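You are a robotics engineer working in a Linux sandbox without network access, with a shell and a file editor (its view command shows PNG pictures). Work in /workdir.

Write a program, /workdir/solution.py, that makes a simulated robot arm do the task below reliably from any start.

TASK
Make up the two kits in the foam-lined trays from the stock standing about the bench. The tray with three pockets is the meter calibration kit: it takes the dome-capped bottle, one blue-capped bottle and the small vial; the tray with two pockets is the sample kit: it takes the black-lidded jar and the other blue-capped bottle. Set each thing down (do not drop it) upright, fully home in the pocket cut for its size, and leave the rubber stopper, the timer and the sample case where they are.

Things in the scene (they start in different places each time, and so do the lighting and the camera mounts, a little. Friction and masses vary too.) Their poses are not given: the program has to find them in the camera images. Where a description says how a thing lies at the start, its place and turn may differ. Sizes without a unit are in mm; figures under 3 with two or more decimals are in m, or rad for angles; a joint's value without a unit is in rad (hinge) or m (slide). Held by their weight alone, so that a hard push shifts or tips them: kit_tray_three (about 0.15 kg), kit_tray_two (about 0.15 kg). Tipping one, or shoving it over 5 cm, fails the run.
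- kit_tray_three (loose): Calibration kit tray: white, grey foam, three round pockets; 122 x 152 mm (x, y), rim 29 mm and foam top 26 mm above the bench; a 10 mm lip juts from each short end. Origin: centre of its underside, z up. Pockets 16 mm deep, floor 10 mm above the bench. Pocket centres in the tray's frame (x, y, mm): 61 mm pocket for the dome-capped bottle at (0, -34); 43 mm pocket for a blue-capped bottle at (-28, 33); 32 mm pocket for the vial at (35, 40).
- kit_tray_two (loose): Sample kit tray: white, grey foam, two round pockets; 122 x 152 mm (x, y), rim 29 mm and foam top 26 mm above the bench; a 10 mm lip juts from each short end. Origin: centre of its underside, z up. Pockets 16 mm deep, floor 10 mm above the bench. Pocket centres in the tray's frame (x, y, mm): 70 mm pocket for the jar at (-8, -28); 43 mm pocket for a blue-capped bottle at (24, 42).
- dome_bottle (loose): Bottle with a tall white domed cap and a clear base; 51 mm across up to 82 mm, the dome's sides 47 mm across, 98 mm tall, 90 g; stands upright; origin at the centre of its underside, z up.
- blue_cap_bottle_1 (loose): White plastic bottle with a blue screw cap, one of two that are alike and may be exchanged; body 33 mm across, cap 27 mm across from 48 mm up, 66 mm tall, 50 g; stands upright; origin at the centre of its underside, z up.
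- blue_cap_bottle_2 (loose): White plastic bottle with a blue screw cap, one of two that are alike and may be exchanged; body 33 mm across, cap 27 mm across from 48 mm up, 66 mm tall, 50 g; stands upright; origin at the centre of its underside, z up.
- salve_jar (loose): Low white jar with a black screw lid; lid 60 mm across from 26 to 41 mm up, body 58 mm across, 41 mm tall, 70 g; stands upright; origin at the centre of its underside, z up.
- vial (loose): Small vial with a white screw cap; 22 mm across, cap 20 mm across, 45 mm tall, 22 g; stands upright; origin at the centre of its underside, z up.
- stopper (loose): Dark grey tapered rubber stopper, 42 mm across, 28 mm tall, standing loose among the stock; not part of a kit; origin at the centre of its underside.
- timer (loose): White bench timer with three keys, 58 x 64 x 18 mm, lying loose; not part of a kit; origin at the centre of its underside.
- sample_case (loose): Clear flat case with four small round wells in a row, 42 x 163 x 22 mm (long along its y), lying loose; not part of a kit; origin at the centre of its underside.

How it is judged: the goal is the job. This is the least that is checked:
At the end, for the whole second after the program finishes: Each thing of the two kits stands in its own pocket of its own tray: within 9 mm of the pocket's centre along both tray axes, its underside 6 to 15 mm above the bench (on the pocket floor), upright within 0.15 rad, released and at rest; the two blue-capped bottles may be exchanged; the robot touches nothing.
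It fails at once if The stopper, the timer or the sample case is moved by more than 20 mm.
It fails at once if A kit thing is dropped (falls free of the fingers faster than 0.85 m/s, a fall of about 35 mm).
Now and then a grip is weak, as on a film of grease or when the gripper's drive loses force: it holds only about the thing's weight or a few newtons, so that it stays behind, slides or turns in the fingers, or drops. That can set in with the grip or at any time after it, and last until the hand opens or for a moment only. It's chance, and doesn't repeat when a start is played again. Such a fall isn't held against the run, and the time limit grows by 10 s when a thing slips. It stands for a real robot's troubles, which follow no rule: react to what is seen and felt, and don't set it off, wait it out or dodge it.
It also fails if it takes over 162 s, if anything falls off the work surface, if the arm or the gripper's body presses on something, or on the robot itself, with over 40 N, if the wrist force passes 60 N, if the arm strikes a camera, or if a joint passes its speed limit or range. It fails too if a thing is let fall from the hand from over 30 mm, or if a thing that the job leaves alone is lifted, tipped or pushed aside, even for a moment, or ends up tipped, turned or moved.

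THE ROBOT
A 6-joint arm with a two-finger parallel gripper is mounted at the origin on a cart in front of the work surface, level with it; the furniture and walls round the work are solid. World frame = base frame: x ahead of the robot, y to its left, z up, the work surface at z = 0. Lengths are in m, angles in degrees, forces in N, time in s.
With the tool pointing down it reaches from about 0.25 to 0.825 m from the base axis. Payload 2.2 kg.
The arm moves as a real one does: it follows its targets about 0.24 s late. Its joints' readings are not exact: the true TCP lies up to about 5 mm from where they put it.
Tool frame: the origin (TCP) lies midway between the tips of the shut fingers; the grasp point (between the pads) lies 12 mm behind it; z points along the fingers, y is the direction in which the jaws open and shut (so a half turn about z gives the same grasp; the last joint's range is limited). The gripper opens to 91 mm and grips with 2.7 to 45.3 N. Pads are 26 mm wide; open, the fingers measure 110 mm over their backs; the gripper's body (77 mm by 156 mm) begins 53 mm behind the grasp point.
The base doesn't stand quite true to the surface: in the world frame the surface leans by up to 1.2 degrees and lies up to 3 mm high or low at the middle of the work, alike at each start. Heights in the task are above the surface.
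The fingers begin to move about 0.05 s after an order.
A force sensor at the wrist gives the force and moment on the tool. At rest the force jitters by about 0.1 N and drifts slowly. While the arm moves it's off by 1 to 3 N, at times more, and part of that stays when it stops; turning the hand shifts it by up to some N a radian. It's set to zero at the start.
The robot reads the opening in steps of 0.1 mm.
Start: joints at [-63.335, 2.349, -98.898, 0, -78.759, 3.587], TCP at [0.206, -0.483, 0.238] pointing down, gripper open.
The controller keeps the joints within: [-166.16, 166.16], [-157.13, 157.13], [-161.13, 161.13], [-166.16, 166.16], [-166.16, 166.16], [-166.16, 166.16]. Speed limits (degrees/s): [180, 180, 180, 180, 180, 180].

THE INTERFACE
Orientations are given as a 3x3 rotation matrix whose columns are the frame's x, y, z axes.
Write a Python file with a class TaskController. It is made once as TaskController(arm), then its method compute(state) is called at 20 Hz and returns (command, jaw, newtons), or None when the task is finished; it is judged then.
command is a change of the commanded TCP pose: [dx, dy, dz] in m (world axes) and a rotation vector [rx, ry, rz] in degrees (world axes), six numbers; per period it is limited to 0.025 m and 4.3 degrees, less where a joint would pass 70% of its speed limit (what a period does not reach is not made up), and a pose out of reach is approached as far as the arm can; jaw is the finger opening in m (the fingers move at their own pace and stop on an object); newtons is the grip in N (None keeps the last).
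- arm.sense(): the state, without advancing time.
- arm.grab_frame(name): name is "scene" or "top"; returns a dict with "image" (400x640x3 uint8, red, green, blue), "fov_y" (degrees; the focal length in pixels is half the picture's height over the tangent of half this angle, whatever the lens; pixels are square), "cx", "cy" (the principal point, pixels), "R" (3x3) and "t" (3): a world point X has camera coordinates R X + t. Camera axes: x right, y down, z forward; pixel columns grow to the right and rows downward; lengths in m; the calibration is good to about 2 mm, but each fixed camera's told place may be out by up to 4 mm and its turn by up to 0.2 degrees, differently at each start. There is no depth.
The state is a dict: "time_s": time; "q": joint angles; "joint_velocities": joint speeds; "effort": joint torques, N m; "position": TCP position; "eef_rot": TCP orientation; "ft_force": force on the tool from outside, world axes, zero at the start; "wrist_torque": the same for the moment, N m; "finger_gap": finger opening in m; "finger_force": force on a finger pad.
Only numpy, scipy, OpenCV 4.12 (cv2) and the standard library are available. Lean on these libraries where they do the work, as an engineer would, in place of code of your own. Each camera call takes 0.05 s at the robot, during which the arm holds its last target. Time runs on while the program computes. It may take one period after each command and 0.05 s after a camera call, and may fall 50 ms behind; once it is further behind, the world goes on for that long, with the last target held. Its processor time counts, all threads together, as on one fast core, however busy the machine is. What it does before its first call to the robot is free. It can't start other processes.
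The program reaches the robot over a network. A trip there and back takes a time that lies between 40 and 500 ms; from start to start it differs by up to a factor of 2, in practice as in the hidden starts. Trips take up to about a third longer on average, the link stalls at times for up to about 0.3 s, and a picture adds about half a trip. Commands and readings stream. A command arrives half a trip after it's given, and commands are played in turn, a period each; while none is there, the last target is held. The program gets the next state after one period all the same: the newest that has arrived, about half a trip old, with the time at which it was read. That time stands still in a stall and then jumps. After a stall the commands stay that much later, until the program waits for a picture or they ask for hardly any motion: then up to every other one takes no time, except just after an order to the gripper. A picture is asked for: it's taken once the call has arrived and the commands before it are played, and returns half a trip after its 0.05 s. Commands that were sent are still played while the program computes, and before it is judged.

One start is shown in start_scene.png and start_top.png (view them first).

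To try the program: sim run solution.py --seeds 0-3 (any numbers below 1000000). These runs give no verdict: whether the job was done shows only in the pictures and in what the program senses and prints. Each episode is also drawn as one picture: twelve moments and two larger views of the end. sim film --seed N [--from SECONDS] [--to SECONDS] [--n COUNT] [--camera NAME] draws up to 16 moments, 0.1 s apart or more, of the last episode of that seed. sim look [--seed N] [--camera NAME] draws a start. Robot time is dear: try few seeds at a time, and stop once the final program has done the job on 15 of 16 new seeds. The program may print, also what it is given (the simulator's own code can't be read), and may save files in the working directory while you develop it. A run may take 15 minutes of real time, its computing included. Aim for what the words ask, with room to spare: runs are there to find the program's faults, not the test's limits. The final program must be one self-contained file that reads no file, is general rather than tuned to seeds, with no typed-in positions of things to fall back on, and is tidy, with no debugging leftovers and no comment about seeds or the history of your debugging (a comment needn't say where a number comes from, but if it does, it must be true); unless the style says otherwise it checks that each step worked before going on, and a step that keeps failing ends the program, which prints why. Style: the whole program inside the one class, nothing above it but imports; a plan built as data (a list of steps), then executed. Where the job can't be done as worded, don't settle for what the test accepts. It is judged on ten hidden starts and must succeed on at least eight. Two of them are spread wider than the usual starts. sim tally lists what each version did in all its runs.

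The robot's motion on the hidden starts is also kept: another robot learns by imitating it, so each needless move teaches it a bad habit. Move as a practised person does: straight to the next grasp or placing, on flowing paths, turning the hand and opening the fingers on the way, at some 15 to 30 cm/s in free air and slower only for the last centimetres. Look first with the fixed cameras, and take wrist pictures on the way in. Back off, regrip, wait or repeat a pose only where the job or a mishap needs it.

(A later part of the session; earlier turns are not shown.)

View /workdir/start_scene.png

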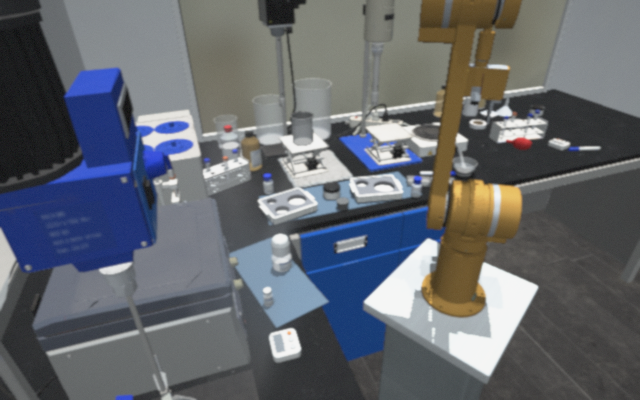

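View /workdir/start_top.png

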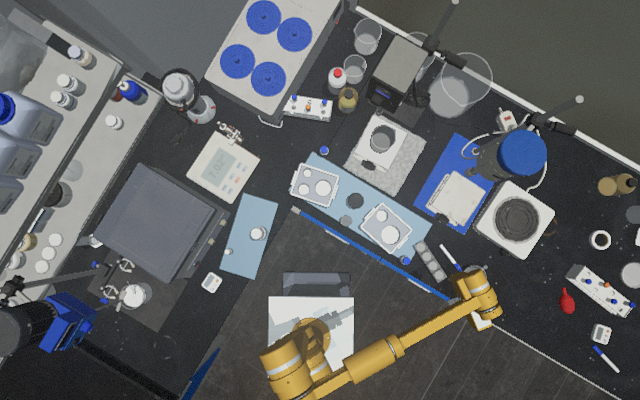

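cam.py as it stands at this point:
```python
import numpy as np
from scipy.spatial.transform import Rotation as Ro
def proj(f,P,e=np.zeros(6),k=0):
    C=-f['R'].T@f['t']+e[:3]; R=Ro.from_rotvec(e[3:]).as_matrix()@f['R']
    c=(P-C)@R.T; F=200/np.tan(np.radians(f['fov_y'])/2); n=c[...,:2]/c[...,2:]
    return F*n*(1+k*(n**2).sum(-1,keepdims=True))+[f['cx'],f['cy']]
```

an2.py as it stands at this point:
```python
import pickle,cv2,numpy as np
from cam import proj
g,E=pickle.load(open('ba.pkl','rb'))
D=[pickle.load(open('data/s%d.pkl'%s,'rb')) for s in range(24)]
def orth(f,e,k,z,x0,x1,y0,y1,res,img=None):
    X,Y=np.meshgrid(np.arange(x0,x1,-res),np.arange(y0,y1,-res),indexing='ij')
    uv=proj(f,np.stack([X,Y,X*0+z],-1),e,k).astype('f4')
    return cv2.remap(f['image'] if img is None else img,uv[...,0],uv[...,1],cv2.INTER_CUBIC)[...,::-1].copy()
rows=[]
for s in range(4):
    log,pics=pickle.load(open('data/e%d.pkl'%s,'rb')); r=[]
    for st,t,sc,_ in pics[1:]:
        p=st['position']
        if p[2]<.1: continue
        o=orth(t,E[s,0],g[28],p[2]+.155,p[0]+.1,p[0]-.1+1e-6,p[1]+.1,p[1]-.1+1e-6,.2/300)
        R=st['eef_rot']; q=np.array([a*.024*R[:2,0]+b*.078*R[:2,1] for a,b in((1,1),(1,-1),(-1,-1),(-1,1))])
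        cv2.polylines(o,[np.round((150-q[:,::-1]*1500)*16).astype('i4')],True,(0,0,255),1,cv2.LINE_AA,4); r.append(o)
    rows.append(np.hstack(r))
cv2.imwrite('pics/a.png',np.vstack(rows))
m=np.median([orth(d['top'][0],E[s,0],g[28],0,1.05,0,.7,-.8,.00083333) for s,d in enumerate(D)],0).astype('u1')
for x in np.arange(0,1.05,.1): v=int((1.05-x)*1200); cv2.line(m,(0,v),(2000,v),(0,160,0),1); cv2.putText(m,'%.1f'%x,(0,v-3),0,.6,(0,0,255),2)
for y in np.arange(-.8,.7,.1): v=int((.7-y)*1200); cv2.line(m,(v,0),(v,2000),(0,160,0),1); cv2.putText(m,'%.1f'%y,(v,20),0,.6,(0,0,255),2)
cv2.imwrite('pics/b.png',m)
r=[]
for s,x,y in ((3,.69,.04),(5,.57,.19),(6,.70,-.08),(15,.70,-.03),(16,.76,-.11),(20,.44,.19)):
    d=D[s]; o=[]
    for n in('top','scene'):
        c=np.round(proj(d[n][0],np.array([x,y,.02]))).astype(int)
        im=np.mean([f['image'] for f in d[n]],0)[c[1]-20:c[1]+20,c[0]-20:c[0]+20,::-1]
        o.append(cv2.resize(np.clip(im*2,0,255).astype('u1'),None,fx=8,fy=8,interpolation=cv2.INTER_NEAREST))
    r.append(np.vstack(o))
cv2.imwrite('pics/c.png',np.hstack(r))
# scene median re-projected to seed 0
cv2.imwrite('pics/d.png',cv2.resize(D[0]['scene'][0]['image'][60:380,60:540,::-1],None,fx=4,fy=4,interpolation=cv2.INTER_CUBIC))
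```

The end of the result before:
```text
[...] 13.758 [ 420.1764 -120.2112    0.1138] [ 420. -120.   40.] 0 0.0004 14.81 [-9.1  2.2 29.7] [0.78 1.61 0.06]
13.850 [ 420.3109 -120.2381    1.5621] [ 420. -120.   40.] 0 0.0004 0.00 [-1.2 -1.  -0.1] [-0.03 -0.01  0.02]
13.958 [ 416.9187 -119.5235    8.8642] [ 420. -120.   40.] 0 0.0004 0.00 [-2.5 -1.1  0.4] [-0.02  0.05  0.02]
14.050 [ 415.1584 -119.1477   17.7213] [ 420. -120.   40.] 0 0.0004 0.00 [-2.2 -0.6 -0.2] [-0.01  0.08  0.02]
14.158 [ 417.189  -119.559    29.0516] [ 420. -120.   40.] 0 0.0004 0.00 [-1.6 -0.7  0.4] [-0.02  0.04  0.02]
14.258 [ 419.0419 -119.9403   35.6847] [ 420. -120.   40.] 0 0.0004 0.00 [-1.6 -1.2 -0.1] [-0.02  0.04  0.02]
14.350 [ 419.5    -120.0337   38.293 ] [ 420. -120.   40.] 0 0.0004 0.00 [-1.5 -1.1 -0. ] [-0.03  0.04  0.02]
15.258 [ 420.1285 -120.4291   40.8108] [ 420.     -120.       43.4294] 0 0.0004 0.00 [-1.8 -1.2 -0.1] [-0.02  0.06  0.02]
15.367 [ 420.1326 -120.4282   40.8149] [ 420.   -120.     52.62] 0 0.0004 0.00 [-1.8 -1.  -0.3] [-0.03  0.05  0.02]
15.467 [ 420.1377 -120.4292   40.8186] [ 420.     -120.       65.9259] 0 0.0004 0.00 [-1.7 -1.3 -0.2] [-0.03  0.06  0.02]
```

```bash
cd /workdir; python3 - <<'E'
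import pickle,numpy as np,cv2
from cam import proj
np.set_printoptions(suppress=True,precision=4)
log,pics=pickle.load(open('data/e0.pkl','rb')); g,E=pickle.load(open('ba.pkl','rb'))
q=np.radians([l[0]['q'] for l in log]); p=np.array([l[0]['position'] for l in log])
r=p[:,0]*np.cos(q[:,0])+p[:,1]*np.sin(q[:,0]); t=-p[:,0]*np.sin(q[:,0])+p[:,1]*np.cos(q[:,0]); print(t.mean(),t.std())
a=q[:,1]; b=q[:,1]-q[:,2]
A=np.c_[np.ones(len(a)),np.sin(a),np.sin(b),np.cos(b)]; print(np.linalg.lstsq(A,r,rcond=None)[:2])
A=np.c_[np.ones(len(a)),np.cos(a),np.cos(b),np.sin(b)]; print(np.linalg.lstsq(A,p[:,2],rcond=None)[:2])
ims=[]
for k in (4,5,6,7):
    st,tp,sc,_=pics[k]; P=st['position']; j=np.radians(st['q'][0]); L=np.array([-np.sin(j),np.cos(j),0])
    c=np.round(proj(sc,P+[0,0,.16])).astype(int); x0,y0=c[0]-60,max(c[1]-75,0)
    im=cv2.resize(sc['image'][y0:y0+150,x0:x0+120,::-1],None,fx=4,fy=4,interpolation=cv2.INTER_CUBIC)
    for l in (0,.14):
      for z in np.arange(0,.36,.05):
        uv=(proj(sc,P+L*l+[0,0,z],E[0,1],g[29])-[x0,y0]+.5)*4; cv2.circle(im,tuple(uv.astype(int).tolist()),2,(0,0,255) if l else (0,255,0),-1)
    ims.append(im)
cv2.imwrite('pics/a.png',np.hstack(ims))
E
```

View /workdir/pics/a.png

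```text
-0.032527619045647216 0.0002604901953770612
(array([-0.0183,  0.3908,  0.5355, -0.0072]), array([0.0004]))
(array([-0.0515,  0.3915,  0.5181, -0.0002]), array([0.]))
```

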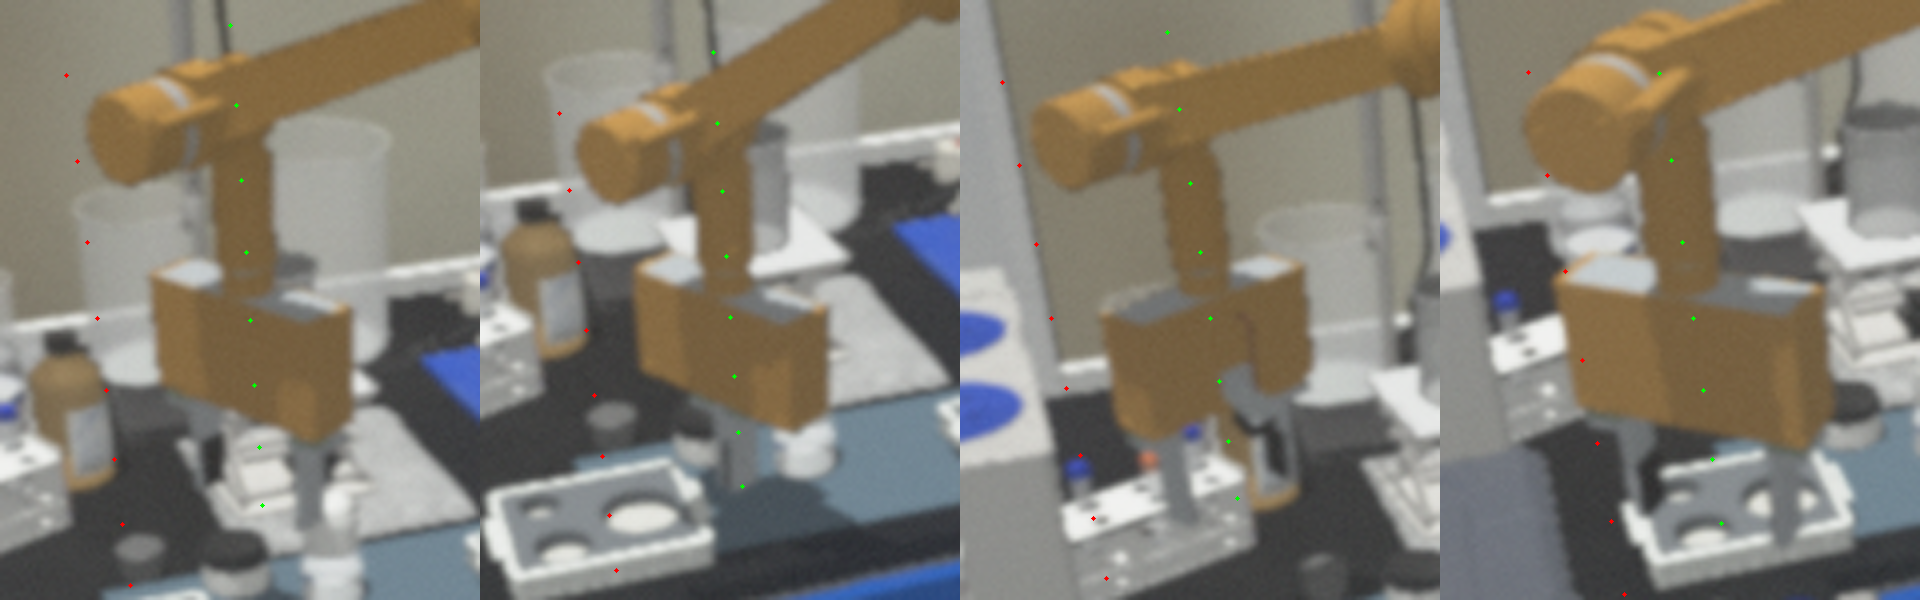

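```bash
cd /workdir; mkdir -p looks; cat > looks.sh <<'E'
for s in $(seq $1 $2); do for c in top scene; do p=$(sim look --seed $s --camera $c | awk '{print $2}'); mv $p looks/${s}_$c.png; done; done
E
time bash looks.sh 0 1
python3 - <<'E'
import pickle,cv2,numpy as np
from scipy.ndimage import map_coordinates
from scipy.optimize import minimize_scalar
D=[pickle.load(open('data/s%d.pkl'%s,'rb')) for s in range(24)]
print(np.std(cv2.imread('looks/0_top.png')[...,::-1].astype(float)-D[0]['top'][0]['image']))
def line(f,A,B,sg):
    im=f['image'].mean(2); A=np.array(A,float);B=np.array(B,float); t=(B-A)/np.linalg.norm(B-A); n=np.array([t[1],-t[0]])
    uv=A+np.linspace(0,1,200)[:,None]*(B-A); w=np.arange(-4,4.01,.1)
    pr=map_coordinates(cv2.GaussianBlur(im,(0,0),.7),(uv[:,None]+w[:,None]*n)[...,::-1].transpose(2,0,1),order=3)
    g=np.gradient(pr,axis=1)*sg; P=uv+w[g.argmax(1)][:,None]*n; P=P[g.max(1)>1.5]
    F=200/np.tan(np.radians(f['fov_y'])/2); x=(P-[f['cx'],f['cy']])/F
    def c(k):
        y=x*(1-k*(x**2).sum(1,keepdims=True)); a=y@t;b=y@n; keep=np.ones(len(a),bool)
        for i in range(5):
            r=(b-np.polyval(np.polyfit(a[keep],b[keep],1),a))*F; keep=abs(r)<max(.5,np.percentile(abs(r),60))
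        return np.minimum(abs(r),.6).mean()
    print(len(P),[(k,round(c(k),3)) for k in(-.04,-.02,0,.02,.04,.06,.08)])
line(D[0]['top'][0],(358,7),(638,166),-1)
line(D[0]['top'][0],(302,215),(612,396),-1)
line(D[0]['scene'][0],(298,233),(638,152),-1)
line(D[0]['scene'][0],(202,128),(538,80),-1)
E
```

```text
3.556324931885734
180 [(-0.04, np.float64(0.314)), (-0.02, np.float64(0.293)), (0, np.float64(0.213)), (0.02, np.float64(0.261)), (0.04, np.float64(0.359)), (0.06, np.float64(0.439)), (0.08, np.float64(0.481))]
190 [(-0.04, np.float64(0.214)), (-0.02, np.float64(0.211)), (0, np.float64(0.209)), (0.02, np.float64(0.209)), (0.04, np.float64(0.21)), (0.06, np.float64(0.213)), (0.08, np.float64(0.218))]
80 [(-0.04, np.float64(0.072)), (-0.02, np.float64(0.068)), (0, np.float64(0.063)), (0.02, np.float64(0.058)), (0.04, np.float64(0.053)), (0.06, np.float64(0.048)), (0.08, np.float64(0.043))]
120 [(-0.04, np.float64(0.237)), (-0.02, np.float64(0.168)), (0, np.float64(0.131)), (0.02, np.float64(0.186)), (0.04, np.float64(0.268)), (0.06, np.float64(0.292)), (0.08, np.float64(0.314))]

real	0m28.933s
user	0m0.338s
sys	0m0.218s
```

```bash
cd /workdir; (nohup bash looks.sh 100 199 >/dev/null 2>&1 &) 
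cat > ba2.py <<'E'
# joint fit of mats, cart, bench plane and per-start camera errors, tied to the arm by the hand's outline
import pickle,cv2,numpy as np
from scipy.spatial.transform import Rotation as Ro
from scipy.ndimage import map_coordinates
from scipy.optimize._numdiff import approx_derivative,group_columns
from scipy.sparse import lil_matrix
from cam import proj
np.set_printoptions(suppress=True,precision=4,linewidth=150)
D=[pickle.load(open('data/s%d.pkl'%s,'rb')) for s in range(24)]
g,E=pickle.load(open('ba.pkl','rb')); g=g.copy(); g[28:30]=0; Q=g[:24].copy()
def unpack(g):
    q=g[:24].reshape(3,4,2); pl=g[24:27]
    z=pl[0]+pl[1]*(q[...,0]-.5)+pl[2]*q[...,1]; z[2]=g[27]
    return np.dstack([q,z])
def edge(im,uv,nr,W,mn):
    w=np.arange(-W,W+.01,.25); t=nr[:,::-1]*[1,-1]
    S=lambda o: map_coordinates(im,(uv[:,None]+(w[:,None]+o)*nr[:,None])[...,::-1].transpose(2,0,1),order=1)
    gr=S(-.75)-S(.75); k=gr.argmax(1); m=gr.max(1); ww=np.maximum(gr-.6*m[:,None],0)
    off=(ww*w).sum(1)/(ww.sum(1)+1e-9)
    return uv+off[:,None]*nr,(m>mn)&(k>0)&(k<len(w)-1)
for it in range(3):
    P=unpack(g); obs={}
    for s,d in enumerate(D):
        for ci,n in enumerate(('top','scene')):
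            f=d[n][0]; im=np.mean([x['image'] for x in d[n]],0).mean(2); o=[]
            for a in range(3):
                cen=proj(f,P[a].mean(0),E[s,ci])
                for b in range(4):
                    if a==2 and (b==2 or ci==1): continue
                    A,B=P[a,b],P[a,(b+1)%4]; ts=np.linspace(.06,.94,int(np.linalg.norm(A-B)/.006))
                    uv=proj(f,A+ts[:,None]*(B-A),E[s,ci]); t=uv[-1]-uv[0]; nr=np.array([t[1],-t[0]])/np.linalg.norm(t)
                    if nr@(uv[0]-cen)<0: nr=-nr
                    nr=np.tile(nr,(len(ts),1)); e,ok=edge(im,uv,nr,2.5,12)
                    o+=list(np.c_[ts*0+a,ts*0+b,ts,e,nr][ok])
            obs[s,ci]=np.array(o)
    def r1(g,e,s,ci):
        P=unpack(g); o=obs[s,ci]; a=o[:,0].astype(int); b=o[:,1].astype(int)
        X=P[a,b]+o[:,2:3]*(P[a,(b+1)%4]-P[a,b])
        r=((proj(D[s][('top','scene')[ci]][0],X,e)-o[:,3:5])*o[:,5:7]).sum(1)/.3
        return np.r_[np.sign(r)*np.sqrt(np.log1p(r*r)),e[:3]/.002,e[3:]/.0015]
    def res(x):
        return np.concatenate([r1(x[:30],x[30:].reshape(24,2,6)[s,ci],s,ci) for s in range(24) for ci in range(2)]+[(x[:24]-Q)/.02,x[27:30]/[.001,1,1],(x[25:27]-[-.0025,.0175])/.0005])
    N=sum(len(o)+6 for o in obs.values())+29; S=lil_matrix((N,30+288)); S[:,:30]=1; i=0
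    for s in range(24):
        for ci in range(2):
            m=len(obs[s,ci])+6; j=30+(s*2+ci)*6; S[i:i+m,j:j+6]=1; i+=m
    x=np.r_[g,E.ravel()]; grp=group_columns(S)
    for k in range(12):
        J=approx_derivative(res,x,sparsity=(S,grp),abs_step=1e-6,method='2-point'); r=res(x)
        x=x-np.linalg.solve((J.T@J).toarray(),J.T@r)
    g=x[:30];E=x[30:].reshape(24,2,6)
    print(it,N,np.std(r),g[24:].round(4))
P=unpack(g);print(P); print(np.linalg.norm(P-np.roll(P,1,1),axis=2)); print(E.std(0),E.mean(0))
pickle.dump((g,E),open('ba2.pkl','wb'))
# hand outline: yellow/white top edge
from scipy.optimize import least_squares
for k in range(1,10):
  out=[]
  for s in range(4):
    pics=[p for p in pickle.load(open('data/e%d.pkl'%s,'rb'))[1][1:] if p[0]['position'][2]>.1]
    if k>len(pics): continue
    st,f,_,_=pics[k-1]; R=st['eef_rot']; p=st['position']+[.0001,-.0002,0]; im=f['image'].astype(float); ch=(im[...,2]-im[...,0])/(im.sum(2)+30)*500
    L=[(a*.0215,y,a,0) for a in(1,-1) for y in np.r_[np.arange(.04,.07,.003),-np.arange(.04,.07,.003)]]+[(x,b*.0745,0,b) for b in(1,-1) for x in np.arange(-.015,.0151,.003)]
    L=np.array(L); X=p+np.c_[L[:,:2],L[:,0]*0-.16]@R.T; Nn=L[:,2:]@R[:,:2].T
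    uv=proj(f,X,E[s,0]); nr=proj(f,X+Nn*.001,E[s,0])-uv; sc=np.linalg.norm(nr,axis=1); nr/=sc[:,None]
    e,ok=edge(ch,uv,nr,1.5,25); d=((e-uv)*nr).sum(1)/sc
    out.append([np.median(d[ok&(L[:,2]==a)&(L[:,3]==b)]) if (ok&(L[:,2]==a)&(L[:,3]==b)).sum()>3 else np.nan for a,b in((1,0),(-1,0),(0,1),(0,-1))])
  if out:
    o=np.array(out); print(p,R[:2,0].round(2),'tool dx',((o[:,0]-o[:,1])/2).round(1),'dy',((o[:,2]-o[:,3])/2).round(1),'y+',o[:,2].round(1),'y-',o[:,3].round(1))
# tray picture
d=D[0]; f=d['top'][0]
X,Y=np.meshgrid(np.arange(.7,.48,-.00025),np.arange(.2,-.04,-.00025),indexing='ij')
ims=[]
for ci,n in enumerate(('top','scene')):
    uv=proj(d[n][0],np.stack([X,Y,X*0+.033],-1),E[0,ci]).astype('f4'); ims.append(cv2.remap(np.mean([f['image'] for f in d[n]],0).astype('u1'),uv[...,0],uv[...,1],cv2.INTER_CUBIC)[...,::-1])
cv2.imwrite('pics/a.png',np.hstack(ims))
E
python3 ba2.py
```

View /workdir/pics/a.png

```text
0 19211 0.7152454328326443 [ 0.0048 -0.0036  0.0183  0.0005  0.      0.    ]
1 19258 0.721369804658529 [ 0.0048 -0.0037  0.0184  0.0005  0.      0.    ]
2 19247 0.7202689771035019 [ 0.0048 -0.0037  0.0184  0.0005  0.      0.    ]
[[[ 0.5392  0.2636  0.0095]
  [ 0.4989  0.1281  0.0072]
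  [ 0.2104  0.2153  0.0099]
  [ 0.2503  0.3503  0.0122]]

 [[ 0.6993  0.0027  0.0042]
  [ 0.4262 -0.4529 -0.0032]
  [ 0.2749 -0.362  -0.001 ]
  [ 0.5484  0.0938  0.0064]]

 [[ 0.1492  0.162   0.0005]
  [ 0.1492 -0.1579  0.0005]
  [-0.1607 -0.1577  0.0005]
  [-0.1606  0.1632  0.0005]]]
[[0.3017 0.1414 0.3014 0.1407]
 [0.1764 0.5312 0.1766 0.5316]
 [0.3097 0.3199 0.3099 0.3209]]
[[0.0011 0.0012 0.0019 0.001  0.0011 0.0017]
 [0.0017 0.0014 0.0015 0.0019 0.0014 0.0018]] [[-0.0001  0.0001  0.0002  0.0003  0.0002 -0.0003]
 [ 0.0003  0.     -0.0002 -0.0005  0.0005  0.    ]]
[ 0.4187 -0.3004  0.1399] [ 0.82 -0.57] tool dx [-0.2 -0.4 -0.8 -0.8] dy [nan nan nan nan] y+ [-1.4 -1.  -1.4 -2. ] y- [nan nan nan nan]
[ 0.4205 -0.1213  0.1409] [0.87 0.5 ] tool dx [0.4 0.7 0.5 1.6] dy [nan nan nan nan] y+ [-3.3 -3.4 -3.3 -3.7] y- [nan nan nan nan]
[ 0.5199 -0.0207  0.1406] [0. 1.] tool dx [2.3 2.1 nan 3.5] dy [0.5 0.1 0.1 0.7] y+ [-0.4 -1.1 -1.1  0.1] y- [-1.5 -1.3 -1.2 -1.3]
[0.68   0.0495 0.1408] [1. 0.] tool dx [2.5 1.4 1.  1.7] dy [nan nan nan nan] y+ [ nan -3.6 -3.8  nan] y- [nan nan nan nan]
[0.4507 0.1988 0.1409] [-0.34  0.94] tool dx [nan nan nan nan] dy [0.6 0.5 0.8 0.9] y+ [-0.6 -0.5 -0.2 -0.1] y- [-1.8 -1.5 -1.7 -1.8]
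[0.1706 0.3583 0.1406] [-0.87  0.5 ] tool dx [nan nan nan nan] dy [3.2 2.9 3.  3.1] y+ [2.7 2.2 2.4 2.5] y- [-3.7 -3.6 -3.6 -3.6]
```

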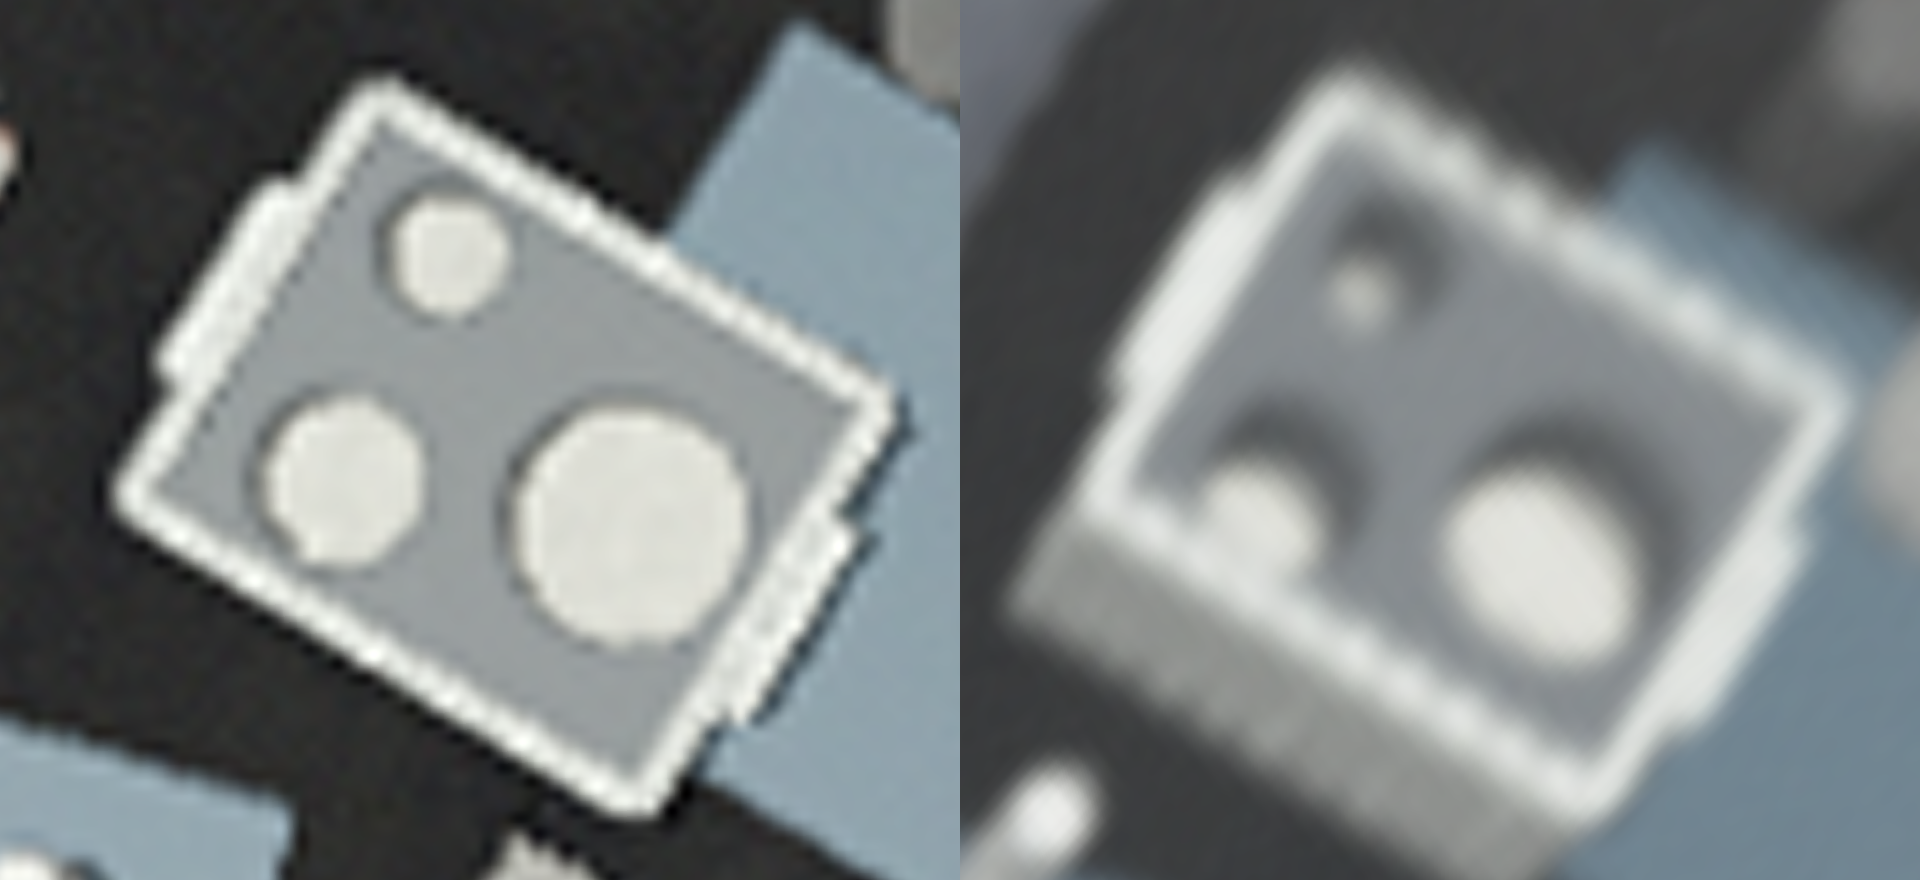

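```bash
cd /workdir; cat > solution.py <<'E'
import itertools
from types import SimpleNamespace as Record

import cv2
import numpy as np
from scipy.optimize import least_squares
from scipy.spatial.transform import Rotation


class TaskController:
    """Makes up the two kits: look, plan a list of steps, carry them out, look again."""

    class Mishap(Exception):
        """A step did not work; the bench has to be looked at again."""

    # ---- The kits (m). grip: height of the fingertips above the thing's underside.
    KINDS = {
        "dome": Record(count=1, width=0.051, height=0.098, grip=0.052),
        "blue": Record(count=2, width=0.033, height=0.066, grip=0.024),
        "jar": Record(count=1, width=0.060, height=0.041, grip=0.024),
        "vial": Record(count=1, width=0.022, height=0.045, grip=0.024),
    }
    # Pockets of each tray: kind, x, y, radius.
    TRAYS = {
        "calibration": [("dome", 0.0, -0.034, 0.0305), ("blue", -0.028, 0.033, 0.0215),
                        ("vial", 0.035, 0.040, 0.016)],
        "sample": [("jar", -0.008, -0.028, 0.035), ("blue", 0.024, 0.042, 0.0215)],
    }
    TRAY_HALF = np.array([0.061, 0.076])
    RIM_WIDTH, RIM, FOAM, FLOOR = 0.008, 0.029, 0.026, 0.010

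    # ---- The fixed work cell (m).
    BENCH_PLANE = (0.0066, -0.0037, 0.0184)         # z = a + b x + c y
    MATS = [[(0.5392, 0.2636), (0.4989, 0.1281), (0.2104, 0.2153), (0.2503, 0.3503)],
            [(0.6993, 0.0027), (0.4262, -0.4529), (0.2749, -0.3620), (0.5484, 0.0938)]]
    CART_TOP = [(-0.1606, 0.1632), (0.1492, 0.1620), (0.1492, -0.1579), (-0.1607, -0.1577)]
    OPEN_BENCH = [(0.10, 0.295), (0.485, 0.075), (0.16, -0.48), (0.22, -0.50), (0.36, -0.46),
                  (0.41, -0.48), (0.49, -0.37), (0.52, -0.30), (0.635, -0.115), (0.80, -0.20),
                  (0.80, 0.10), (0.77, 0.20), (0.70, 0.235), (0.665, 0.195), (0.495, 0.305),
                  (0.46, 0.30), (0.42, 0.295), (0.21, 0.43), (0.14, 0.46)]
    INNER_CORNER = np.array([0.485, 0.075])         # where the two benches meet
    FURNITURE = [                                   # height, outline
        (0.245, [(0.478, 0.303), (0.215, 0.462), (0.30, 0.60), (0.62, 0.55)]),       # grey bath
        (0.105, [(0.455, 0.285), (0.205, 0.437), (0.215, 0.462), (0.478, 0.303)]),   # its panel
        (0.070, [(0.665, 0.190), (0.490, 0.300), (0.60, 0.47), (0.77, 0.36)]),       # meter
        (0.300, [(0.69, 0.25), (0.74, 0.22), (0.80, 0.33), (0.73, 0.36)]),           # its electrode
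        (0.185, [(0.785, 0.125), (0.92, 0.05), (1.0, 0.2), (0.88, 0.33)]),           # water bath
        (0.110, [(0.825, 0.11), (0.805, -0.07), (0.89, -0.08), (0.89, 0.11)]),       # tube rack
        (0.145, [(0.84, -0.09), (0.84, -0.17), (0.92, -0.17), (0.92, -0.09)]),       # brown bottle
        (0.012, [(0.64, -0.115), (0.525, -0.31), (0.735, -0.43), (0.84, -0.235)]),   # cloth
        (0.118, [(0.685, -0.145), (0.61, -0.275), (0.745, -0.35), (0.82, -0.22)]),   # left jack
        (0.090, [(0.645, -0.17), (0.61, -0.23), (0.635, -0.245), (0.67, -0.185)]),   # its knob
        (0.225, [(0.665, -0.20), (0.665, -0.29), (0.76, -0.29), (0.76, -0.20)]),     # beaker on it
        (0.118, [(0.495, -0.42), (0.415, -0.545), (0.54, -0.63), (0.62, -0.50)]),    # right jack
        (0.090, [(0.455, -0.435), (0.42, -0.495), (0.445, -0.51), (0.48, -0.45)]),   # its knob
        (0.130, [(0.17, -0.55), (0.28, -0.55), (0.28, -0.66), (0.17, -0.66)]),       # bowl, spatula
    ]
    MAP_ORIGIN, MAP_SHAPE, CELL = np.array([0.06, -0.60]), (420, 560), 0.002

    # ---- The arm.
    ARM_OFFSET = np.array([-0.0010, -0.0020, -0.0028])      # camera frame to the arm's readings
    LOOKOUT = np.array([0.31, 0.02, 0.24])          # here the arm hides nothing on the bench
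    PERIOD = 0.05
    SPEED, ACCELERATION, TURN_RATE = 0.29, 0.7, np.radians(70)
    GRIP_FORCE = 12.0
    MAX_MISHAPS = 6

    def __init__(self, arm):
        self.arm = arm
        self.state = None
        self.program = self.run()
        rows, cols = np.indices(self.MAP_SHAPE)
        self.grid = self.MAP_ORIGIN + self.CELL * np.dstack([rows, cols])
        self.open_bench = self.polygon_mask(self.OPEN_BENCH)
        self.furniture = np.vstack([self.columns(self.polygon_mask(outline), height)
                                    for height, outline in self.FURNITURE])
        self.cameras = {}
        self.trays = {}

    def compute(self, state):
        self.state = state
        command = next(self.program, None)
        return None if command is None else (command, self.jaw, self.GRIP_FORCE)

    # ------------------------------------------------------------------ geometry

    def on_bench(self, xy, height=0.0):
        """The points at the given height above the bench."""
        xy = np.asarray(xy, float)
        a, b, c = self.BENCH_PLANE
        z = a + b * xy[..., 0] + c * xy[..., 1] + height
        return np.concatenate([xy, z[..., None]], -1)

    @staticmethod
    def turn(angle):
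        return np.array([[np.cos(angle), -np.sin(angle)], [np.sin(angle), np.cos(angle)]])

    @staticmethod
    def fan(middle=0.0, spread=np.pi, count=24):
        """Level unit vectors, evenly within spread either side of the direction middle."""
        angles = middle + spread * np.linspace(-1, 1, 2 * count + 1)[1::2]
        return np.c_[np.cos(angles), np.sin(angles)]

    @staticmethod
    def outline(corners, step, closed=True):
        """Points along a convex polygon's sides, clear of its corners, and outward normals."""
        corners = np.asarray(corners, float)
        points, normals = [], []
        for a, b in list(zip(corners, np.roll(corners, -1, 0)))[:None if closed else -1]:
            length = np.linalg.norm(b - a)
            along = np.linspace(0.06, 0.94, int(length / step))[:, None]
            normal = (b - a)[::-1] * [1, -1] / length
            points.append(a + along * (b - a))
            normals.append(np.ones_like(along) * normal * np.sign(normal @ (a - corners.mean(0))))
        return np.vstack(points), np.vstack(normals)

    @staticmethod
    def rectangle(half):
        return np.array([(1, 1), (1, -1), (-1, -1), (-1, 1)]) * half

    def from_tray(self, pose, points):
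        return pose[:2] + np.asarray(points) @ self.turn(pose[2]).T

    def polygon_mask(self, corners):
        cells = (np.asarray(corners) - self.MAP_ORIGIN)[:, ::-1] / self.CELL
        mask = np.zeros(self.MAP_SHAPE, np.uint8)
        return cv2.fillPoly(mask, [np.round(cells).astype(np.int32)], 1) > 0

    def disc_mask(self, centre, radius):
        return np.hypot(*(self.grid - centre).transpose(2, 0, 1)) < radius

    def columns(self, mask, height):
        """An obstacle as rows of x, y and top: close-set on its border, sparse inside."""
        chosen = mask & ~cv2.erode(mask.astype(np.uint8), None).astype(bool)
        chosen[::2, 1::2] = chosen[1::2, ::2] = False
        chosen[::8, ::8] |= mask[::8, ::8]
        return self.on_bench(self.grid[chosen], height)

    # ------------------------------------------------------------------ cameras

    @staticmethod
    def project(camera, points):
        local = (points - camera.place) @ camera.rotation.T
        return camera.focal * local[..., :2] / local[..., 2:] + camera.centre

    @staticmethod
    def sample(image, pixels):
        pixels = pixels.astype(np.float32).reshape(-1, pixels.shape[-2], 2)
        return cv2.remap(image, pixels, None, cv2.INTER_LINEAR, borderMode=cv2.BORDER_REPLICATE)

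    def read(self, camera, image, xy, height):
        """Image values at points a given height above the bench."""
        values = self.sample(image, self.project(camera, self.on_bench(xy, height)))
        return values.reshape(np.shape(xy)[:-1] + image.shape[2:])

    def photograph(self, name):
        """Takes a picture; the camera comes back with level-corrected channels."""
        frame = self.arm.grab_frame(name)
        image = frame["image"].astype(np.float32)
        if name not in self.cameras:
            self.cameras[name] = self.register(frame, image.mean(2), with_cart=name == "top")
        camera = self.cameras[name]
        patch = self.read(camera, image, self.grid[::3, ::3], 0.0).reshape(-1, 3)
        order = np.argsort(patch.mean(1))
        black, white = (patch[order[int(a * len(order)):int(b * len(order))]].mean(0)
                        for a, b in ((0.03, 0.15), (0.95, 0.99)))
        image = (image - black) / (white - black)
        camera.grey = image.mean(2)
        camera.white = image[..., 0] - 0.5 * np.abs(image[..., 2] - image[..., 0])
        camera.blue = image[..., 2] - image[..., :2].max(2)
        camera.tint = (image[..., 2] - image[..., 0]) / (np.abs(camera.grey) + 0.15)
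        return camera

    def register(self, frame, grey, with_cart):
        """Corrects a camera's told pose on the edges of the mats and of the robot's cart."""
        rotation, shift = np.asarray(frame["R"]), np.asarray(frame["t"])
        focal = grey.shape[0] / 2 / np.tan(np.radians(frame["fov_y"]) / 2)
        edges = [self.outline(mat, 0.006) for mat in self.MATS]
        points = [self.on_bench(xy) for xy, _ in edges]
        if with_cart:
            edges.append(self.outline(self.CART_TOP, 0.006, closed=False))
            points.append(np.pad(edges[-1][0], ((0, 0), (0, 1))))
        points, normals = np.vstack(points), np.vstack([n for _, n in edges])

        def camera(error):
            return Record(place=error[:3] - rotation.T @ shift, focal=focal,
                          rotation=Rotation.from_rotvec(error[3:]).as_matrix() @ rotation,
                          centre=np.array([frame["cx"], frame["cy"]]))

        error, _ = self.fit_edges(lambda e: [(camera(e), grey / 200, points, normals, 0.06)],
                                  np.zeros(6), [0.002] * 3 + [0.0015] * 3, reaches=(4.5, 2.5, 2.5))
        return camera(error)

    def fit_edges(self, model, start, spread, reaches=(2.5, 1.75, 1.75)):
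        """Fits a model's outline to edges in the pictures; returns it and the share that fits.

        model(values) lists (camera, image, points, level normals, least contrast); the image
        gets darker along the normals. spread is how far the values are expected from start.
        """
        values = start = np.asarray(start, float)
        for reach in reaches:
            offsets = np.arange(-reach, reach + 0.01, 0.25)
            found = []
            for camera, image, points, normals, contrast in model(values):
                pixels = self.project(camera, points)
                along = self.project(camera, points + 0.001 * np.c_[
                    -normals[:, 1], normals[:, 0], np.zeros(len(normals))]) - pixels
                outward = self.project(camera, points + 0.001 * np.pad(normals, ((0, 0), (0, 1))))
                outward -= pixels
                upright = (np.ptp(points[:, 2]) > 0.005) and np.ptp(normals @ normals[0]) < 1e-6
                across = outward if upright else along[:, ::-1] * [1, -1]
                across *= (np.sign((across * outward).sum(1)) / np.hypot(*across.T))[:, None]
                inner, outer = (self.sample(image, pixels[:, None] + (offsets[:, None] + side)
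                                            * across[:, None]) for side in (-0.75, 0.75))
                fall = inner - outer
                peak, where = fall.max(1), fall.argmax(1)
                weight = np.maximum(fall - 0.6 * peak[:, None], 0) + 1e-9
                edge = pixels + (weight @ offsets / weight.sum(1))[:, None] * across
                seen = (peak > contrast) & (where > 0) & (where < len(offsets) - 1)
                found.append((edge, across, seen))

            def misfit(trial):
                return np.concatenate([
                    ((self.project(part[0], part[2]) - edge) * across).sum(1)[seen] / 0.3
                    for part, (edge, across, seen) in zip(model(trial), found)])

            def residuals(trial):
                miss = misfit(trial) * 1.75 / reach
                return np.r_[np.sign(miss) * np.sqrt(np.log1p(miss ** 2)), (trial - start) / spread]

            values = least_squares(residuals, values, x_scale=spread, method="lm", ftol=1e-3).x
        return values, (np.abs(misfit(values)) < 2).sum() / sum(len(f[2]) for f in found)

    # ------------------------------------------------------------------ finding things

    def peaks(self, score, count, spacing):
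        """Map cells of the strongest local maxima."""
        size = int(spacing / self.CELL) | 1
        cells = np.argwhere((score >= cv2.dilate(score, np.ones((size, size)))) & (score > 0))
        return tuple(cells[np.argsort(-score[tuple(cells.T)])[:count]].T)

    def fit_tray(self, top, pose):
        inner, outward = self.outline(self.rectangle(self.TRAY_HALF - self.RIM_WIDTH), 0.004)

        def model(p):
            return [(top, top.grey, self.on_bench(self.from_tray(p, inner), self.RIM - 0.001),
                     -outward @ self.turn(p[2]).T, 0.03)]

        return self.fit_edges(model, pose, [0.01, 0.01, 0.1])

    def pocket_contrast(self, top, name, pose):
        """How well white floors in grey foam match this tray's pockets."""
        x, y = np.mgrid[-0.048:0.049:0.003, -0.063:0.064:0.003]
        floors = np.any([np.hypot(x - px, y - py) < r for _, px, py, r in self.TRAYS[name]], 0)
        seen = self.read(top, top.grey, self.from_tray(pose, np.dstack([x, y])), 0.018)
        return np.corrcoef(seen.ravel(), floors.ravel())[0, 1]

    def find_trays(self, top):
        """Finds two white rims, then tells the trays and their ends apart by the pockets."""
        plan = self.read(top, top.white, self.grid[::2, ::2], self.RIM)
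        ridges = np.minimum(cv2.morphologyEx(plan, cv2.MORPH_TOPHAT, np.ones((6, 6))), 0.2)
        offsets = np.dstack(np.mgrid[-25:26, -25:26]) * 2 * self.CELL
        angles = np.radians(np.arange(0, 180, 4))
        scores = []
        for angle in angles:
            depth = (self.TRAY_HALF - np.abs(offsets @ self.turn(angle))).min(2)
            rim, foam = (np.exp(-((depth - d) / 0.003) ** 2) for d in (0.004, 0.012))
            scores.append(cv2.filter2D(ridges, -1, rim / rim.sum() - foam / foam.sum()))
        best = np.max(scores, 0) * self.open_bench[::2, ::2]
        rims = []
        for row, col in zip(*self.peaks(best, 2, 0.1)):
            angle = angles[np.argmax([score[row, col] for score in scores])]
            rims.append(self.fit_tray(top, np.r_[self.grid[2 * row, 2 * col], angle])[0])
        if len(rims) < 2:
            raise self.Mishap("the trays are not to be seen")
        options = [dict(zip(self.TRAYS, (a + [0, 0, flip_a], b + [0, 0, flip_b])))
                   for a, b in (rims, rims[::-1])
                   for flip_a in (0, np.pi) for flip_b in (0, np.pi)]
        matches = [[self.pocket_contrast(top, *tray) for tray in o.items()] for o in options]
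        choice = np.argmax(np.sum(matches, 1))
        if min(matches[choice]) < 0.2:
            raise self.Mishap("the trays' pockets are not to be made out")
        return options[choice]

    def ring(self, camera, image, spots, radii, height):
        """Values on circles round each spot: spots x directions x radii."""
        offsets = self.fan()[:, None] * np.asarray(radii)[:, None]
        return self.read(camera, image, spots[:, None, None] + offsets, height)

    def flank(self, camera, image, spots, radius, heights):
        """Values on the side of upright cylinders that faces the camera: spots x points."""
        toward = camera.place[:2] - spots
        angles = np.arctan2(toward[:, 1], toward[:, 0])[:, None] + np.linspace(-0.6, 0.6, 5)
        xy = spots[:, None] + radius * np.dstack([np.cos(angles), np.sin(angles)])
        return np.hstack([self.read(camera, image, xy, height) for height in heights])

    def likeness(self, kind, spots, base=0.0):
        """How much each spot looks like a thing of this kind standing there (0: not at all)."""
        top, scene = self.cameras["top"], self.cameras["scene"]

        def level(values, percent):
            return np.percentile(values.reshape(len(spots), -1), percent, axis=1)

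        def disc(image, inside, outside, height):
            return (self.ring(top, image, spots, inside, base + height),
                    self.ring(top, image, spots, outside, base + height))

        def side(radius, *heights):
            return self.flank(scene, scene.white, spots, radius, base + np.array(heights))

        if kind == "blue":
            cap, around = disc(top.blue, (0.003, 0.009), (0.020,), 0.062)
            return 2 * (level(cap, 20) - level(around, 90))
        if kind == "jar":
            lid, around = disc(top.grey, (0.006, 0.016, 0.024), (0.027, 0.034), 0.041)
            dark = np.clip((0.33 - level(lid, 95)) / 0.1, 0, 1)
            step = np.minimum(np.abs(around[..., 1] - lid[..., 2]), 0.1)
            band = level(side(0.029, 0.014, 0.019), 50) - level(side(0.030, 0.033, 0.038), 70)
            return dark * (5 * level(step, 30) + np.clip(band, 0, 0.5))
        if kind == "dome":
            cap, around = disc(top.white, (0.004, 0.012, 0.018), (0.034,), 0.080)
            tall = level(side(0.023, 0.03, 0.05, 0.06, 0.07, 0.08), 25)
            return (level(cap, 10) - level(around, 60)) * np.clip(tall / 0.4, 0.3, 1)
        cap, around = disc(top.white, (0.002, 0.006), (0.019, 0.022), 0.040)
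        return level(cap, 20) - level(around, 85)

    def fit_thing(self, kind, spot, base=0.0):
        """Refines where an upright thing stands from its outline."""
        top, scene = self.cameras["top"], self.cameras["scene"]
        away, near = (np.arctan2(*d[::-1]) for d in (spot - top.place[:2], scene.place[:2] - spot))
        far_side, all_round = self.fan(away, 1.9), self.fan()
        if kind == "blue":
            arcs = [(top, top.blue, all_round, 0.0135, 0.060, 1, 0.08)]
        elif kind == "jar":
            outside = self.read(top, top.grey, spot + 0.036 * all_round, base + 0.041)
            lid = np.median(self.read(top, top.grey, spot + 0.015 * all_round, base + 0.041))
            arcs = [(top, top.grey, all_round, 0.030, 0.040, np.sign(lid - outside)[:, None], 0.03),
                    (scene, scene.white, self.fan(near, 1.0, 12), 0.030, 0.026, 1, 0.08)]
        elif kind == "dome":
            arcs = [(top, top.white, far_side, 0.0235, 0.082, 1, 0.08)]
        else:
            arcs = [(top, top.white, far_side, 0.010, 0.044, 1, 0.08)]

        def model(p):
            return [(camera, image, self.on_bench(p + radius * rays, base + height),
                     rays * sign, contrast)
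                    for camera, image, rays, radius, height, sign, contrast in arcs]

        return self.fit_edges(model, spot, [0.004, 0.004])[0]

    def find_standing(self, kind, allowed, count):
        """Spots of up to count things of one kind standing on the bench."""
        top, size = self.cameras["top"], self.KINDS[kind]
        plan = self.read(top, top.blue if kind == "blue" else top.white, self.grid, size.height)
        if kind == "jar":
            rough = cv2.erode((plan < 0.33).astype(np.uint8), np.ones((15, 15))) > 0
            rough[1::2] = rough[:, 1::2] = False
        else:
            blobs = [cv2.GaussianBlur(plan, (0, 0), k * size.width / self.CELL) for k in (0.2, 0.5)]
            rough = np.zeros(self.MAP_SHAPE, np.uint8)
            rough[self.peaks((blobs[0] - blobs[1]) * allowed, 16, size.width)] = 1
            rough = cv2.dilate(rough, np.ones((7, 7))) > 0
        rough &= allowed
        score = np.zeros(self.MAP_SHAPE, np.float32)
        score[rough] = self.likeness(kind, self.grid[rough])
        cells = self.peaks(score, count + 1, 2 * size.width)
        self.note(kind, score[cells].round(2))
        return [self.fit_thing(kind, spot)
                for spot, value in zip(self.grid[cells][:count], score[cells]) if value > 0.15]

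    def note(self, *a):
        print(*a)

    def survey(self):
        """Finds the trays, the things still to be packed and whatever else is in the way."""
        top, _ = self.photograph("top"), self.photograph("scene")
        if self.trays:
            self.trays = {name: self.fit_tray(top, pose)[0] for name, pose in self.trays.items()}
        else:
            self.trays = self.find_trays(top)
        self.pockets = [Record(kind=kind, tray=name, xy=self.from_tray(pose, (x, y)), base=self.FLOOR)
                        for name, pose in self.trays.items() for kind, x, y, _ in self.TRAYS[name]]
        footprints = np.any([self.polygon_mask(self.from_tray(pose, self.rectangle(half)))
                             for pose in self.trays.values()
                             for half in (self.TRAY_HALF, (0.032, 0.086))], 0)
        allowed = self.open_bench & ~cv2.dilate(footprints.astype(np.uint8), np.ones((9, 9))).astype(bool)
        self.stock = []
        for kind, size in self.KINDS.items():
            for spot in self.find_standing(kind, allowed, size.count):
                self.stock.append(Record(kind=kind, xy=spot, base=0.0))
                allowed &= ~self.disc_mask(spot, size.width / 2 + 0.014)
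        light, tint = (self.read(top, image, self.grid, 0.02) for image in (top.grey, top.tint))
        clutter = ((light > 0.2) & (tint < 0.1) & allowed).astype(np.uint8)
        clutter = cv2.morphologyEx(clutter, cv2.MORPH_OPEN, np.ones((4, 4))) > 0
        self.fixtures = np.vstack([self.furniture, self.columns(footprints | clutter, self.RIM)])
E
cat > ptest.py <<'E'
import pickle,cv2,numpy as np,sys,time,importlib
from solution import TaskController as T
np.set_printoptions(suppress=True,precision=4,linewidth=170)
class Arm:
    def __init__(s,d,k=0): s.d=d; s.k=k
    def grab_frame(s,n): return s.d[n][s.k if n=='top' else 0]
def load(s,k=0):
    c=T(Arm(pickle.load(open('data/s%d.pkl'%s,'rb')),k)); c.notes=[]; c.note=lambda *a:c.notes.append(a); return c
def crop(c,n,xy,rings,half=14,Z=5):
    cam=c.cameras[n]; im=c.arm.grab_frame(n)['image'][...,::-1]; u=np.round(c.project(cam,c.on_bench(xy,rings[-1][1]/2))).astype(int)
    o=cv2.resize(cv2.getRectSubPix(np.ascontiguousarray(im),(2*half+1,2*half+1),tuple(map(float,u))),None,fx=Z,fy=Z,interpolation=cv2.INTER_CUBIC)
    for r,z in rings:
        p=(c.project(cam,c.on_bench(xy+r*c.fan(count=16),z))-u+half+.5)*Z-.5
        for q in p: cv2.circle(o,tuple(np.round(q).astype(int).tolist()),1,(0,0,255),-1)
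    return o
RG={'dome':[(.0255,0),(.0235,.082)],'blue':[(.0165,0),(.0135,.066)],'jar':[(.029,0),(.03,.041)],'vial':[(.011,0),(.01,.045)]}
if __name__=='__main__':
    rows=[]
    for s in range(int(sys.argv[1]),int(sys.argv[2])):
        try: c=load(s)
        except FileNotFoundError: continue
        t=time.process_time()
        try: c.survey()
        except T.Mishap as e: print(s,'FAIL',e); continue
        t=time.process_time()-t
        print(s,'%.2f'%t,len(c.stock),[round(float(c.pocket_contrast(c.cameras['top'],*x)),2) for x in c.trays.items()],*[x for n in c.notes for x in n])
        r=[crop(c,n,x.xy,RG[x.kind]) for x in c.stock for n in('top','scene')]
        r+=[r[0]*0]*(10-len(r)); cv2.putText(r[0],str(s),(2,14),0,.5,(0,255,0)); rows.append(np.hstack(r))
    for k in range(0,len(rows),12): cv2.imwrite('pics/p%d.png'%(k//12),np.vstack(rows[k:k+12]))
E
OMP_NUM_THREADS=1 python3 ptest.py 0 24
```

View /workdir/pics/p0.png

View /workdir/pics/p1.png

```text
Traceback (most recent call last):
  File "/workdir/ptest.py", line 20, in <module>
    try: c=load(s)
           ~~~~^^^
  File "/workdir/ptest.py", line 8, in load
    c=T(Arm(pickle.load(open('data/s%d.pkl'%s,'rb')),k)); c.notes=[]; c.note=lambda *a:c.notes.append(a); return c
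  File "/workdir/solution.py", line 71, in __init__
    self.program = self.run()
                   ^^^^^^^^
AttributeError: 'TaskController' object has no attribute 'run'
```

```text
The path /workdir/pics/p0.png does not exist. Please provide a valid path.
```

```text
The path /workdir/pics/p1.png does not exist. Please provide a valid path.
```

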